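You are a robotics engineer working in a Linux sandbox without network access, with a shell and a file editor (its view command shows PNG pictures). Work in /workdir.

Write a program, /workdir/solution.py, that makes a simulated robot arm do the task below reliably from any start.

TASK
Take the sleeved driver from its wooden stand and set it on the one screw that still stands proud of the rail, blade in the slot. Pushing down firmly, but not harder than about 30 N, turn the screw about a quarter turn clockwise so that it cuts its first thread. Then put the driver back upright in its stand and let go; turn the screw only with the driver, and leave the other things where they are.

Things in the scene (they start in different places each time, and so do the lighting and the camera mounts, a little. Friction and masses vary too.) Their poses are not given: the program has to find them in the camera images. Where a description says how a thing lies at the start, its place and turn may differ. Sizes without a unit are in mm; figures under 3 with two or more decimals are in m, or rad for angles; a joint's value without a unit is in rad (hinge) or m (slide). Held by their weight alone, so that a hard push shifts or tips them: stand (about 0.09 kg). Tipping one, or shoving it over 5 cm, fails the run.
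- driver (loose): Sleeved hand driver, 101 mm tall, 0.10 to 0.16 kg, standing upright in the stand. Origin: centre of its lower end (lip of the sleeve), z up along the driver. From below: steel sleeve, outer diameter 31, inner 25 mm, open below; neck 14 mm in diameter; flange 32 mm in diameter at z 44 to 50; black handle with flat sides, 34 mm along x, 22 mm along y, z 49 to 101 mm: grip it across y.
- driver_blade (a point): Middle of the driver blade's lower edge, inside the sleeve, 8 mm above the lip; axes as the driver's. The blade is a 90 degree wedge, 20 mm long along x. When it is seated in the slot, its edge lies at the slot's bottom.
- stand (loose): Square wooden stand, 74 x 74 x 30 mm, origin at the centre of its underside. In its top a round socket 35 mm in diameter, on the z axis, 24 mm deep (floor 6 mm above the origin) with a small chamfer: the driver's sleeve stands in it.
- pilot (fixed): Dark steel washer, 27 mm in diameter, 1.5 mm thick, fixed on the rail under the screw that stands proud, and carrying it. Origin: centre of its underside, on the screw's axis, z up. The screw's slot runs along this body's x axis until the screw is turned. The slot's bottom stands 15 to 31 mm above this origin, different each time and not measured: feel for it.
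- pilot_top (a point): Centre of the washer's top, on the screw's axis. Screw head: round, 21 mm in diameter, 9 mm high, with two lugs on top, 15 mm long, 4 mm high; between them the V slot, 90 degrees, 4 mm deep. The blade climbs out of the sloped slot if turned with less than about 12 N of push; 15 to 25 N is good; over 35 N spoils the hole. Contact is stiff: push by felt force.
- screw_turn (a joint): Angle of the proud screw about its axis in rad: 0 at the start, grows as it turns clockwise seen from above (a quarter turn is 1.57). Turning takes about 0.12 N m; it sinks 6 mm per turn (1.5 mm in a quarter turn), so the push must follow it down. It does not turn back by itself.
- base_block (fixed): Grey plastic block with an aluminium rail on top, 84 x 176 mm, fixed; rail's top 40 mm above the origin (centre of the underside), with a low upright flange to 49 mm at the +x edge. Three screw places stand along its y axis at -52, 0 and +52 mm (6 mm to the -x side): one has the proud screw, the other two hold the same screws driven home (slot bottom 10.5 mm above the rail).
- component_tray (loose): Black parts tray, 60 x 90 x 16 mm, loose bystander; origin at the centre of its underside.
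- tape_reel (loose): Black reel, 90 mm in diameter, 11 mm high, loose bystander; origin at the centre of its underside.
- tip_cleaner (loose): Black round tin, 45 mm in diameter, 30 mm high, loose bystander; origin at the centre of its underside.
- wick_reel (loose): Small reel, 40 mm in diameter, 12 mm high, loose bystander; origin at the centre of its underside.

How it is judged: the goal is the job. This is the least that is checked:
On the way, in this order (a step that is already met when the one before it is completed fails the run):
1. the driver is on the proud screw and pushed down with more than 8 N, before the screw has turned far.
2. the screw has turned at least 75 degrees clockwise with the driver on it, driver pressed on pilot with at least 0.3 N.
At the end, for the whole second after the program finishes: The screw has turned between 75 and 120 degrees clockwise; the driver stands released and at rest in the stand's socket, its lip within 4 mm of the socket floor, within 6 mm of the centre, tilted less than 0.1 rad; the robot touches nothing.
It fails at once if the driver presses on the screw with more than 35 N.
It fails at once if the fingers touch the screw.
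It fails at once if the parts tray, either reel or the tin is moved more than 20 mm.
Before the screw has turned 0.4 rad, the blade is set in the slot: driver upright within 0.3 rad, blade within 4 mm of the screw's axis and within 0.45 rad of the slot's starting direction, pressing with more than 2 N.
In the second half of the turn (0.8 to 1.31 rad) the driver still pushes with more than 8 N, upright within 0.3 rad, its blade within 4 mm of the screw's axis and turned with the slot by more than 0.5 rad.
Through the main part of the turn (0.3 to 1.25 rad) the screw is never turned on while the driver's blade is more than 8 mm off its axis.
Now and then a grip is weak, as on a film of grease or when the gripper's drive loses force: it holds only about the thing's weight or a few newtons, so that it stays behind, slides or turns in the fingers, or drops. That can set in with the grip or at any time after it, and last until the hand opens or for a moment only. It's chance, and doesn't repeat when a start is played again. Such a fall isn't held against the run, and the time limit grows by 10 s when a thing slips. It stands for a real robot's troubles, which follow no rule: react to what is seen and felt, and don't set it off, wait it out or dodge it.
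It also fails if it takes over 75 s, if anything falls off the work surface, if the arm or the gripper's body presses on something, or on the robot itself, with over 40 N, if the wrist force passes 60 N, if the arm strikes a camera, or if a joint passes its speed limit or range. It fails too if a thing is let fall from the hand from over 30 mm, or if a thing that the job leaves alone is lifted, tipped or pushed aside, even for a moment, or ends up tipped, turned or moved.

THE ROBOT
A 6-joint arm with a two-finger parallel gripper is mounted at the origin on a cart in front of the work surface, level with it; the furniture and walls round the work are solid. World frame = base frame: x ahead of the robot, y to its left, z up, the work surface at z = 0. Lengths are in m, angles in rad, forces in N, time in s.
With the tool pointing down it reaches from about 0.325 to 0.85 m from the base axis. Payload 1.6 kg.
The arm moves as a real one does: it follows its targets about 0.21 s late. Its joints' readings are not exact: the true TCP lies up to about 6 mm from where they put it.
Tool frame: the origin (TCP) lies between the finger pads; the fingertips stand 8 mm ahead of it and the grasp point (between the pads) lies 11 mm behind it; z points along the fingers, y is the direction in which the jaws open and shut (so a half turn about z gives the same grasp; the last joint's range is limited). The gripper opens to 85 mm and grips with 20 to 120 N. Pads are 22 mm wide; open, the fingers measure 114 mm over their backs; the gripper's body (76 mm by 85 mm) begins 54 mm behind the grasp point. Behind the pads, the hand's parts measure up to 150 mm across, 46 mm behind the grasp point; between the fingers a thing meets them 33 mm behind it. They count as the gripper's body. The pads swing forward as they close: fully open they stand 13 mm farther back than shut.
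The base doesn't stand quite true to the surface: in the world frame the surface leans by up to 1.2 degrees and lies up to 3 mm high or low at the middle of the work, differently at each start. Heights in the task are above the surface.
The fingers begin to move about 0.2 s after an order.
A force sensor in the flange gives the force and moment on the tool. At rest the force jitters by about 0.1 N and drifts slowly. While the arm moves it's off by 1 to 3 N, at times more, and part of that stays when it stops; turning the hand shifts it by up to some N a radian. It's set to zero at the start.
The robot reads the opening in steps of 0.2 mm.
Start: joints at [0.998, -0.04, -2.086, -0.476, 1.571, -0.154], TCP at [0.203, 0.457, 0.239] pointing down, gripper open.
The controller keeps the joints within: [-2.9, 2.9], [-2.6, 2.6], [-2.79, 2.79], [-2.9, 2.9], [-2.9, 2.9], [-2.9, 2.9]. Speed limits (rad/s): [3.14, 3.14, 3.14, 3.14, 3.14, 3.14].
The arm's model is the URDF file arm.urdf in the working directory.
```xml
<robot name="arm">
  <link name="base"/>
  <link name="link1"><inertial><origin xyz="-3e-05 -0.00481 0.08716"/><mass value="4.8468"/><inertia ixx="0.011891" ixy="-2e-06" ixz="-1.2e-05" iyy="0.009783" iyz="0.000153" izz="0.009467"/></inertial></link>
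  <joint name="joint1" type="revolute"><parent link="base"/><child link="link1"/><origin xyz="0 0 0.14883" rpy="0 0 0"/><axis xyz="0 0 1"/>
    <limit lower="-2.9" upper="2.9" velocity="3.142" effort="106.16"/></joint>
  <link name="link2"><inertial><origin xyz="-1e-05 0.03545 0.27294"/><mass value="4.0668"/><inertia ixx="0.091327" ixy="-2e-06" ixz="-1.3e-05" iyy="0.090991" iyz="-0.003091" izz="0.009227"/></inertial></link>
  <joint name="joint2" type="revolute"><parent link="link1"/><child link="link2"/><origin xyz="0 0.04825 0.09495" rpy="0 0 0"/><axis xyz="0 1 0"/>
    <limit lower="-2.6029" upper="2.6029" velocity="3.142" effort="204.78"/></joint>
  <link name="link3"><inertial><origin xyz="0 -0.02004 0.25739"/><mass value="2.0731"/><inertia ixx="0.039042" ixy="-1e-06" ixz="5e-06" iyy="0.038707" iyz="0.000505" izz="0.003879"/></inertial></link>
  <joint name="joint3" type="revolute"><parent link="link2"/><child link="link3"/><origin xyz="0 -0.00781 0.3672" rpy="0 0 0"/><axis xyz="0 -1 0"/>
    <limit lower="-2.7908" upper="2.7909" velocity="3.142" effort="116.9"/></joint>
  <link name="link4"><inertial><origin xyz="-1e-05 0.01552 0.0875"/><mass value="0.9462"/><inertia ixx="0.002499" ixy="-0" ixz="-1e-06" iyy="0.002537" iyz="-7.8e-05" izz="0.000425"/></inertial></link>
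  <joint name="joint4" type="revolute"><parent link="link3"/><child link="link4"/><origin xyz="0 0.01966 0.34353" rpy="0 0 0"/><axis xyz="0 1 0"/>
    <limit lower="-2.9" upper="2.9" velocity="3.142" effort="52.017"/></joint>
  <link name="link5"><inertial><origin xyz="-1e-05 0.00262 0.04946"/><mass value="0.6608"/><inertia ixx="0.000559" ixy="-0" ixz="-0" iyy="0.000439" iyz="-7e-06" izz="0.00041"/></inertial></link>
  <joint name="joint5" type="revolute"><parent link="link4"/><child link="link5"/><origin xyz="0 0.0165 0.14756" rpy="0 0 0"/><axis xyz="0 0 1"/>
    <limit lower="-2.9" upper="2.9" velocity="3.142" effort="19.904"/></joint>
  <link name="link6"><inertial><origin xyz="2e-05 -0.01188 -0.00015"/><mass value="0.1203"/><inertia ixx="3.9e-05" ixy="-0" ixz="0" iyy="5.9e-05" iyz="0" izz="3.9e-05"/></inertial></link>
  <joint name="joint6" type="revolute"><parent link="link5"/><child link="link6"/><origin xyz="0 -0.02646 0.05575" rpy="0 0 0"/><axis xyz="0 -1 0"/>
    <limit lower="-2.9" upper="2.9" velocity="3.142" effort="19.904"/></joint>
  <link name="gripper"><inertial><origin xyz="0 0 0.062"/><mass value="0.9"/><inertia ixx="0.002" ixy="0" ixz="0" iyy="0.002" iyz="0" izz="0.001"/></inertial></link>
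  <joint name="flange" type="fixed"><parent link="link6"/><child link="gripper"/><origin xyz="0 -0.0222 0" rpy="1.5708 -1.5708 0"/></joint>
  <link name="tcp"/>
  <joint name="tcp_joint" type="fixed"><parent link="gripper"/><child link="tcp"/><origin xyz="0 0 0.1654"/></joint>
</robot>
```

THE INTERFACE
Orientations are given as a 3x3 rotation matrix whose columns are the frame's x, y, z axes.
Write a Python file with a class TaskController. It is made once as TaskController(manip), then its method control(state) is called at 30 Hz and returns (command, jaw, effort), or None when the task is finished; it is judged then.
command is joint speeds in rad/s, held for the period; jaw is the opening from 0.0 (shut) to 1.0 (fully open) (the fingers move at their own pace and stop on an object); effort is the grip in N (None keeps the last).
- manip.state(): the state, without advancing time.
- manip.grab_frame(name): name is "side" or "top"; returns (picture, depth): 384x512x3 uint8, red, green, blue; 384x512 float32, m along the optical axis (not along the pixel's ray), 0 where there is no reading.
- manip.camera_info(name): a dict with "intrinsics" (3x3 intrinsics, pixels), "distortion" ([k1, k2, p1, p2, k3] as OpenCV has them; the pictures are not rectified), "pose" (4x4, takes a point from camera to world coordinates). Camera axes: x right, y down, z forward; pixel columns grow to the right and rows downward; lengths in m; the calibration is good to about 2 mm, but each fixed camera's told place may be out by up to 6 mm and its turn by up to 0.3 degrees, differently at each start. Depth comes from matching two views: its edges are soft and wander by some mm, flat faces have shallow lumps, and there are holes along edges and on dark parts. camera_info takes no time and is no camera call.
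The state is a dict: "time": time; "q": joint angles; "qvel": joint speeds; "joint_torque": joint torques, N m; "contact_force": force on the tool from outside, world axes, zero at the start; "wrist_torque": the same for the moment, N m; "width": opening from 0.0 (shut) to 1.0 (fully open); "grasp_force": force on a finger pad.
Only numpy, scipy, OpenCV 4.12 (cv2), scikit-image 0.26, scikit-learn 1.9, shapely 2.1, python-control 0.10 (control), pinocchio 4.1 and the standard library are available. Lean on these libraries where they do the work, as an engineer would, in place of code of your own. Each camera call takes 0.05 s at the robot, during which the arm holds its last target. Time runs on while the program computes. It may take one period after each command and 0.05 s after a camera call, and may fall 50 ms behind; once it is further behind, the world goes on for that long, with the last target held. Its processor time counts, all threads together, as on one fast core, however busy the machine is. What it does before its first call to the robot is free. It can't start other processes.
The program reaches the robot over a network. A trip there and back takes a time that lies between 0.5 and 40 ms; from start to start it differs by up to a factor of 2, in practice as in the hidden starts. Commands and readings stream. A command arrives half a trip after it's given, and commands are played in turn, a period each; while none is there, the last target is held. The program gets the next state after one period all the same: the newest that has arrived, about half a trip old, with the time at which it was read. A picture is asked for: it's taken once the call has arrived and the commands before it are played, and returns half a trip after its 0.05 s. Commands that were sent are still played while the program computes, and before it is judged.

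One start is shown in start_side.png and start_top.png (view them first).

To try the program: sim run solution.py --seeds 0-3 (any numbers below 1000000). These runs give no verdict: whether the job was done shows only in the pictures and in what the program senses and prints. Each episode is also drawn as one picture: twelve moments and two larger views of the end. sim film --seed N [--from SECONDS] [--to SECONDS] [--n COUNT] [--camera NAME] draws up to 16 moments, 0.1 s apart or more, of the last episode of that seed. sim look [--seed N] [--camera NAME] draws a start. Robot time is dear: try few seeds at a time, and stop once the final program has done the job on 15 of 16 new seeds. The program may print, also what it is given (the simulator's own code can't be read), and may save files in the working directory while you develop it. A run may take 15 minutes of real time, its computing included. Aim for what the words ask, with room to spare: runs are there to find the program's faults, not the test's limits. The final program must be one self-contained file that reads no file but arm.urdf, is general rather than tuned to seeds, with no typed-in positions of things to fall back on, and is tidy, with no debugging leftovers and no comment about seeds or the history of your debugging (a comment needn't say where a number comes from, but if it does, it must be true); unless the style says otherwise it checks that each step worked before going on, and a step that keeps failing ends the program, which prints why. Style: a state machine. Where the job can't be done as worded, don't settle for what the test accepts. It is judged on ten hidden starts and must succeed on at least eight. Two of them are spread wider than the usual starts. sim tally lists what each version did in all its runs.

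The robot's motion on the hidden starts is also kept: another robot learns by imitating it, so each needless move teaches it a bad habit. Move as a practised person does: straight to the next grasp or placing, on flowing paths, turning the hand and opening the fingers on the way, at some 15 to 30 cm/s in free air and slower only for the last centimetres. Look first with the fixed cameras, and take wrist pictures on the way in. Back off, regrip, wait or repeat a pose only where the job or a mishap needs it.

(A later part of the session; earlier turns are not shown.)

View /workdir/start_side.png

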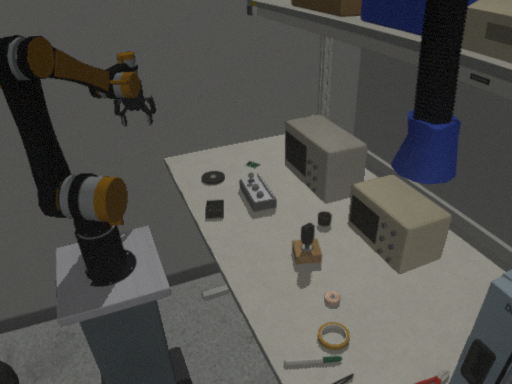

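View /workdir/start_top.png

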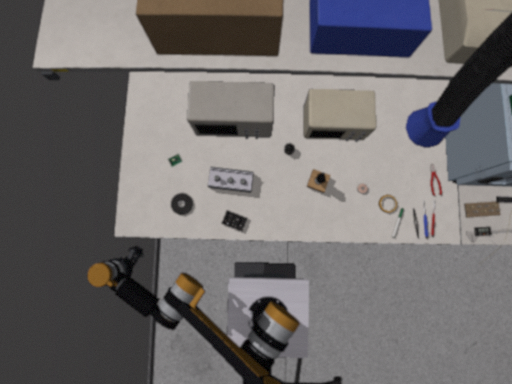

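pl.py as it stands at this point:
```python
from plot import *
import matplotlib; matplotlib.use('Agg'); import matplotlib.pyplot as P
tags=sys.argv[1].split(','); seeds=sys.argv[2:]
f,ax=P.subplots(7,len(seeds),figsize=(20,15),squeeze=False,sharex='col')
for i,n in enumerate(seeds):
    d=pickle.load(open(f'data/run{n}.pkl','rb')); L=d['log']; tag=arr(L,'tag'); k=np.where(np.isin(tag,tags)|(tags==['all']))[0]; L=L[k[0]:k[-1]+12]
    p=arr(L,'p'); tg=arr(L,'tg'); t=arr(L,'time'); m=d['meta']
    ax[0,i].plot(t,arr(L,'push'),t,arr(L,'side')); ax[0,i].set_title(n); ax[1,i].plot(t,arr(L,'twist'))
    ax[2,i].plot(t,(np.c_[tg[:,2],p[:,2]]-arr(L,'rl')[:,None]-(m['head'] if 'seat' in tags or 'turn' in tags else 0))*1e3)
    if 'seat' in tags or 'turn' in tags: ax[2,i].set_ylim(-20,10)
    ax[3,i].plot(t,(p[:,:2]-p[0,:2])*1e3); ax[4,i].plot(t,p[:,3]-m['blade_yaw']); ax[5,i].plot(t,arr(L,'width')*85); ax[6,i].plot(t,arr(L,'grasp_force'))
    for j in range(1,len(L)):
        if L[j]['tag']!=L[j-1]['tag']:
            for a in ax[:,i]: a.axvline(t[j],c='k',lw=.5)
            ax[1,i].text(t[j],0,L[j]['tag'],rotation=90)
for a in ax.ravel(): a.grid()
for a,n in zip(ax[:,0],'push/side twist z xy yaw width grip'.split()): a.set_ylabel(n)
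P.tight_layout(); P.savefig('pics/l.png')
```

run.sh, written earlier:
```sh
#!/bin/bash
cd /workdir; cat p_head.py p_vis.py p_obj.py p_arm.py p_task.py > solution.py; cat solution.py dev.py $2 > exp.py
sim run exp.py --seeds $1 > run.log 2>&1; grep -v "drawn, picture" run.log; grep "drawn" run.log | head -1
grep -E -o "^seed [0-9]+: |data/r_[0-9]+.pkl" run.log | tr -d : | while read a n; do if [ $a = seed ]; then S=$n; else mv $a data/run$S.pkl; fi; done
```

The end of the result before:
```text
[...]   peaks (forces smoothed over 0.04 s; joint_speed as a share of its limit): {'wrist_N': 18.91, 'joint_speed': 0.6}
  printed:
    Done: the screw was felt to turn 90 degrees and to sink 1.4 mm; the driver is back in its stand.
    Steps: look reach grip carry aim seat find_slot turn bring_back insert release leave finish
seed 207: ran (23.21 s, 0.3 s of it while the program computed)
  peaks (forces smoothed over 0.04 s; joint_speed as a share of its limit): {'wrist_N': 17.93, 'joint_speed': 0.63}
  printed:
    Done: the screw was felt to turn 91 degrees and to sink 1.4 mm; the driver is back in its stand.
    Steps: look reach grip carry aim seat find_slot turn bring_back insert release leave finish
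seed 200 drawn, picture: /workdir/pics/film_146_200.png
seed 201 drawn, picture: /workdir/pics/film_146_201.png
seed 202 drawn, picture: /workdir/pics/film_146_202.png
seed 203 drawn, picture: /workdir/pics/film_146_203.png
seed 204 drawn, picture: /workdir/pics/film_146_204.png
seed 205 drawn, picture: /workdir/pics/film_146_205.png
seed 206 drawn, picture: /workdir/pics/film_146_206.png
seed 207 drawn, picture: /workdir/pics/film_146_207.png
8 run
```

```bash
cd /workdir && sim run solution.py --seeds 208-215 2>&1 | tee final2.log
```

View /workdir/pics/film_146_205.png

```text
seed 208: ran (23.42 s, 0.28 s of it while the program computed)
  peaks (forces smoothed over 0.04 s; joint_speed as a share of its limit): {'wrist_N': 19.5, 'joint_speed': 0.65}
  printed:
    Done: the screw was felt to turn 91 degrees and to sink 1.4 mm; the driver is back in its stand.
    Steps: look reach grip carry aim seat find_slot turn bring_back insert release leave finish
seed 209: ran (24.89 s, 0.32 s of it while the program computed)
  peaks (forces smoothed over 0.04 s; joint_speed as a share of its limit): {'wrist_N': 19.57, 'joint_speed': 0.68}
  printed:
    Done: the screw was felt to turn 91 degrees and to sink 1.3 mm; the driver is back in its stand.
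    Steps: look reach grip carry aim seat find_slot turn bring_back insert release leave finish
seed 210: ran (22.51 s, 0.3 s of it while the program computed)
  peaks (forces smoothed over 0.04 s; joint_speed as a share of its limit): {'wrist_N': 18.05, 'joint_speed': 0.66}
  printed:
    Done: the screw was felt to turn 91 degrees and to sink 1.4 mm; the driver is back in its stand.
    Steps: look reach grip carry aim seat find_slot turn bring_back insert release leave finish
seed 211: ran (22.57 s, 0.3 s of it while the program computed)
  peaks (forces smoothed over 0.04 s; joint_speed as a share of its limit): {'wrist_N': 17.53, 'joint_speed': 0.66}
  printed:
    Done: the screw was felt to turn 91 degrees and to sink 1.3 mm; the driver is back in its stand.
    Steps: look reach grip carry aim seat find_slot turn bring_back insert release leave finish
seed 212: ran (23.9 s, 0.36 s of it while the program computed)
  peaks (forces smoothed over 0.04 s; joint_speed as a share of its limit): {'wrist_N': 20.34, 'joint_speed': 0.55}
  printed:
    Done: the screw was felt to turn 91 degrees and to sink 1.4 mm; the driver is back in its stand.
    Steps: look reach grip carry aim seat feel_about seat find_slot turn bring_back insert release leave finish
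seed 213: ran (23.59 s, 0.28 s of it while the program computed)
  peaks (forces smoothed over 0.04 s; joint_speed as a share of its limit): {'wrist_N': 17.8, 'joint_speed': 0.63}
  printed:
    Done: the screw was felt to turn 91 degrees and to sink 1.4 mm; the driver is back in its stand.
    Steps: look reach grip carry aim seat find_slot turn bring_back insert release leave finish
seed 214: ran (37.31 s, 0.3 s of it while the program computed)
  peaks (forces smoothed over 0.04 s; joint_speed as a share of its limit): {'wrist_N': 19.08, 'joint_speed': 0.63}
  printed:
    Done: the screw was felt to turn 91 degrees and to sink 1.3 mm; the driver is back in its stand.
    Steps: look reach grip carry aim seat feel_about seat feel_about seat feel_about seat find_slot reset_blade aim seat find_slot turn bring_back insert release leave finish
seed 215: ran (23.12 s, 0.38 s of it while the program computed)
  peaks (forces smoothed over 0.04 s; joint_speed as a share of its limit): {'wrist_N': 18.31, 'joint_speed': 0.34}
  printed:
    Done: the screw was felt to turn 91 degrees and to sink 1.4 mm; the driver is back in its stand.
    Steps: look reach grip carry aim seat find_slot turn bring_back insert release leave finish
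seed 208 drawn, picture: /workdir/pics/film_154_208.png
seed 209 drawn, picture: /workdir/pics/film_154_209.png
seed 210 drawn, picture: /workdir/pics/film_154_210.png
seed 211 drawn, picture: /workdir/pics/film_154_211.png
seed 212 drawn, picture: /workdir/pics/film_154_212.png
seed 213 drawn, picture: /workdir/pics/film_154_213.png
seed 214 drawn, picture: /workdir/pics/film_154_214.png
seed 215 drawn, picture: /workdir/pics/film_154_215.png
8 run
```

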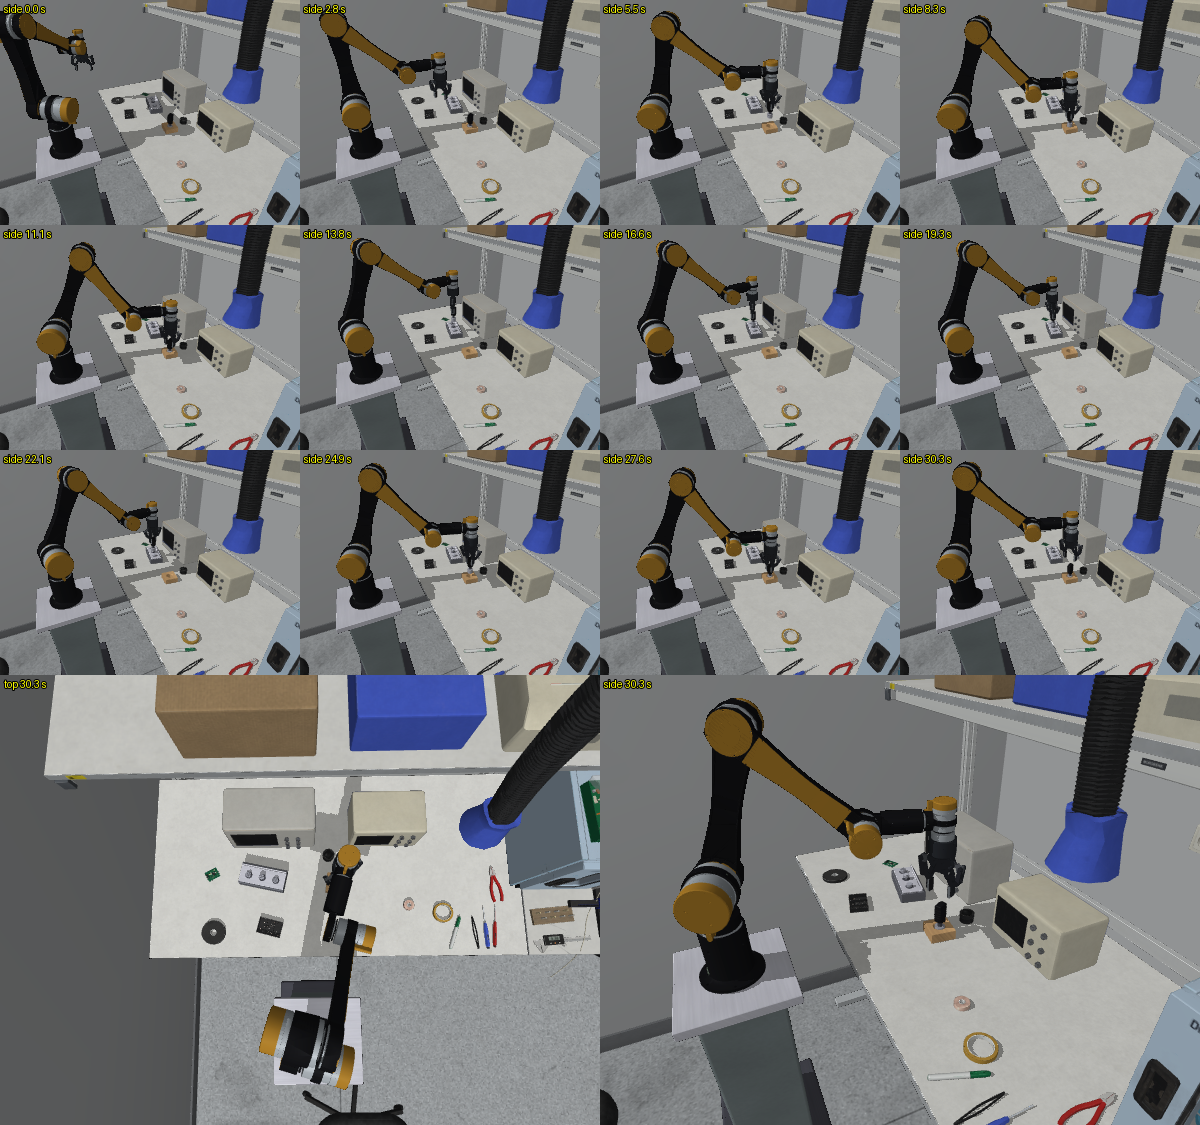

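```bash
cd /workdir && python3 - <<'E'
import cv2,numpy as np
T=[]
for s in range(200,216):
    im=cv2.imread(f'pics/film_{146 if s<208 else 154}_{s}.png')[675:,600:][80:380,150:480]; im=cv2.resize(im,None,fx=1.5,fy=1.5,interpolation=cv2.INTER_CUBIC); cv2.putText(im,str(s),(5,25),0,.9,(0,0,255),2); T.append(im)
cv2.imwrite('pics/ends.png',np.vstack([np.hstack(T[i:i+4]) for i in range(0,16,4)]))
E
sim tally | tail -4; ./run.sh 214; OMP_NUM_THREADS=1 python3 pl.py seat,turn 214; md5sum solution.py
```

View /workdir/pics/ends.png

View /workdir/pics/l.png

```text
version 15, exp.py: 2 runs, on seeds 41,50; peak wrist force 24 N, highest fall 0 mm, largest shift of a thing to be left alone 0 mm
version 16, exp.py: 2 runs, on seeds 42,50; peak wrist force 25 N, highest fall 0 mm, largest shift of a thing to be left alone 0 mm
version 17, exp.py: 1 runs, on seeds 25; peak wrist force 19 N, highest fall 96 mm, largest shift of a thing to be left alone 0 mm
version 18, solution.py as it stands: 16 runs, on seeds 200-215; peak wrist force 22 N, highest fall 0 mm, largest shift of a thing to be left alone 0 mm
seed 214: ran (28.62 s, 0.28 s of it while the program computed)
  peaks (forces smoothed over 0.04 s; joint_speed as a share of its limit): {'wrist_N': 18.99, 'joint_speed': 0.56}
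  printed:
    Done: the screw was felt to turn 91 degrees and to sink 1.4 mm; the driver is back in its stand.
    Steps: look reach grip carry aim seat feel_about seat feel_about seat feel_about seat find_slot turn bring_back insert release leave finish
    data/r_334733.pkl look@0.0 reach@0.6 grip@4.7 carry@5.2 aim@7.9 seat@8.4 feel_about@9.6 seat@10.3 feel_about@11.7 seat@12.4 feel_about@13.7 seat@14.3 find_slot@15.7 turn@16.9 bring_back@20.2 insert@23.4 release@25.8 leave@26.2 finish@27.2
      turn: push max 21.1, side max 3.2, twist med 0.104
      held: width 21.0..21.0 force 88..91
1 run
seed 214 drawn, picture: /workdir/pics/film_155_214.png
344fab0c5a80a5af89c42207ec68b2a0  solution.py
```

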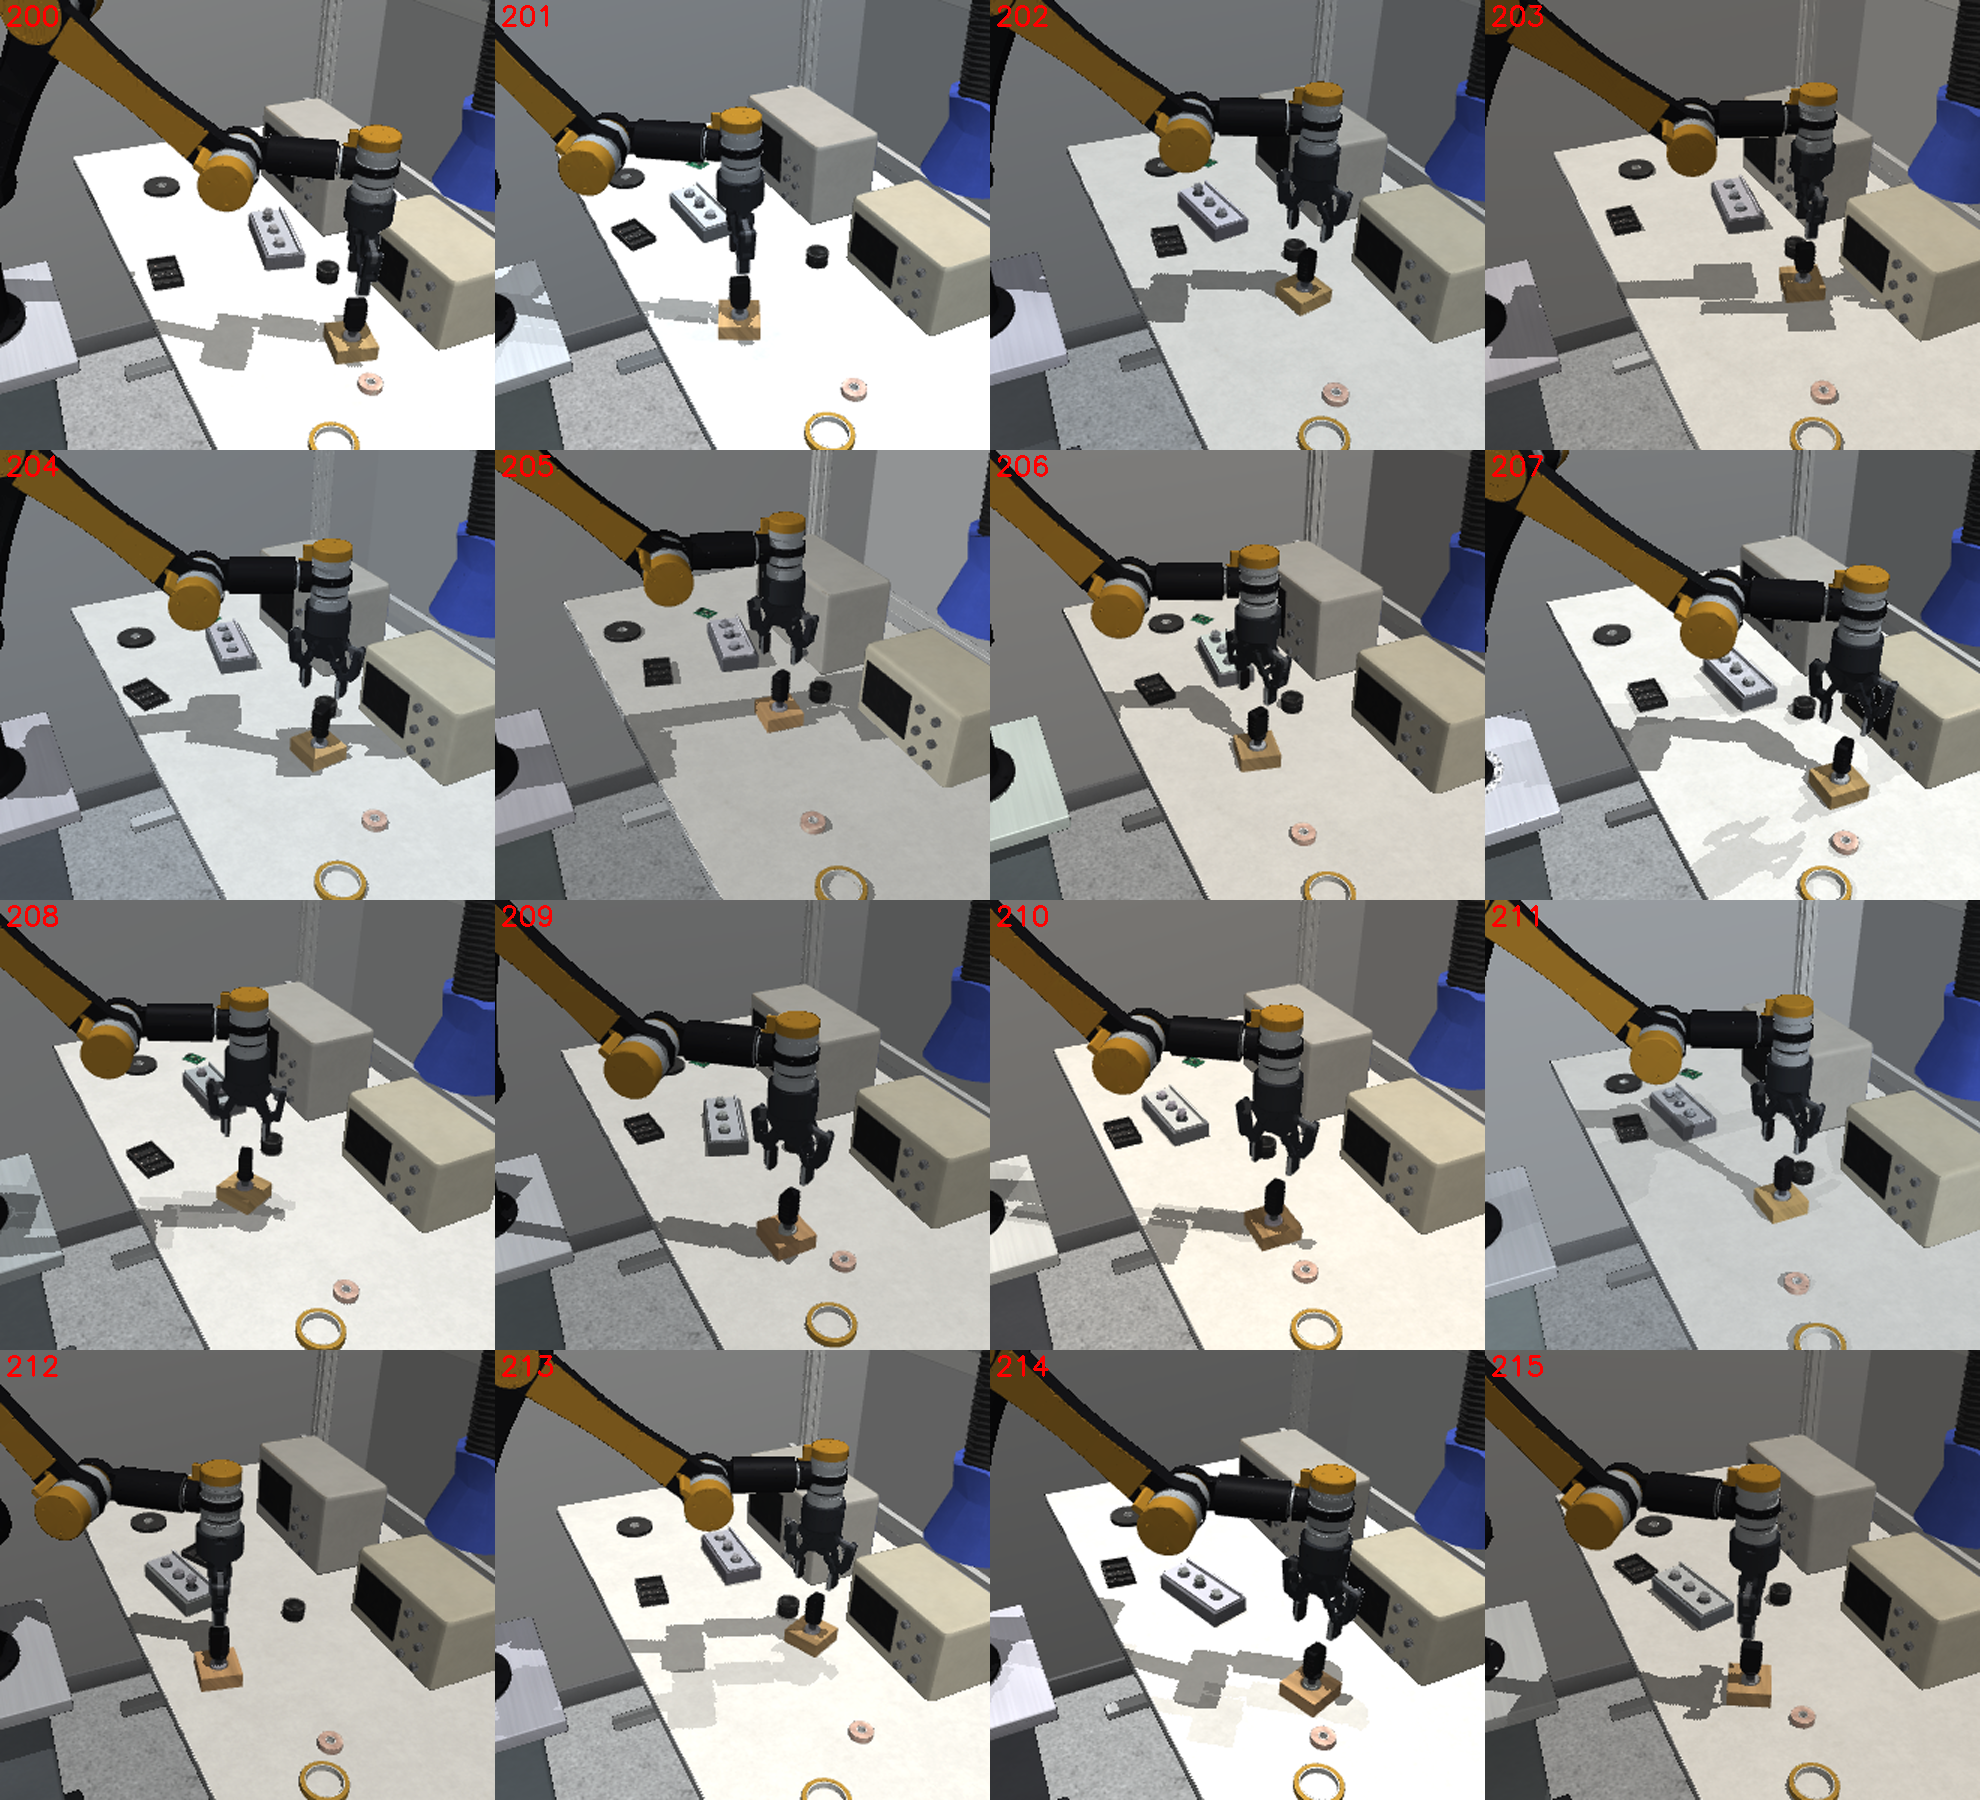

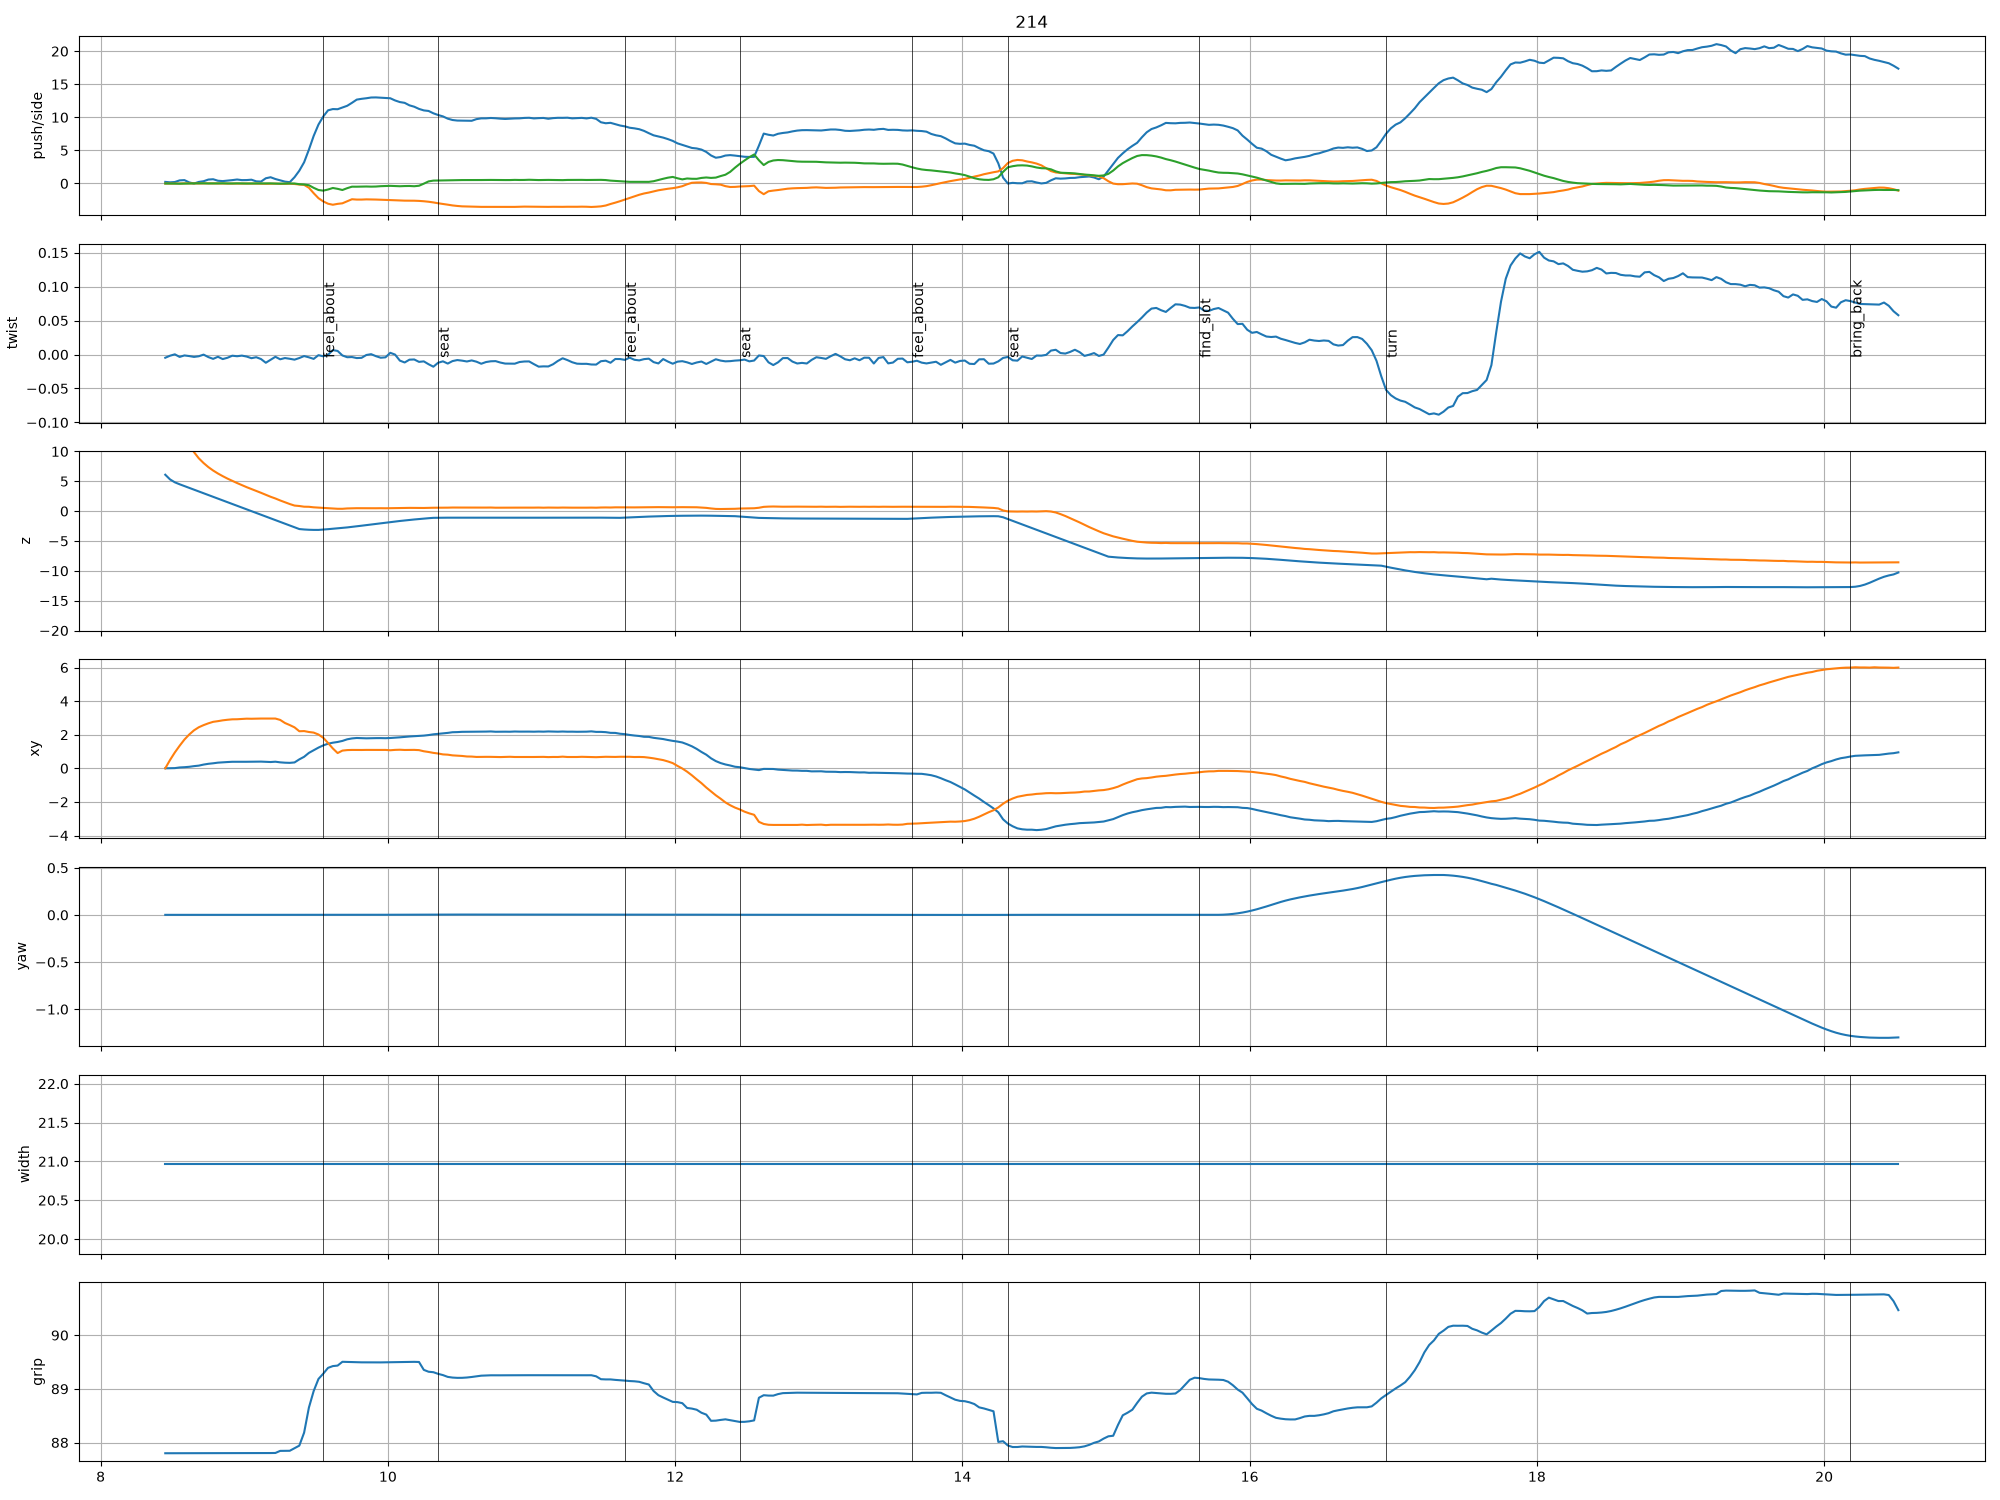

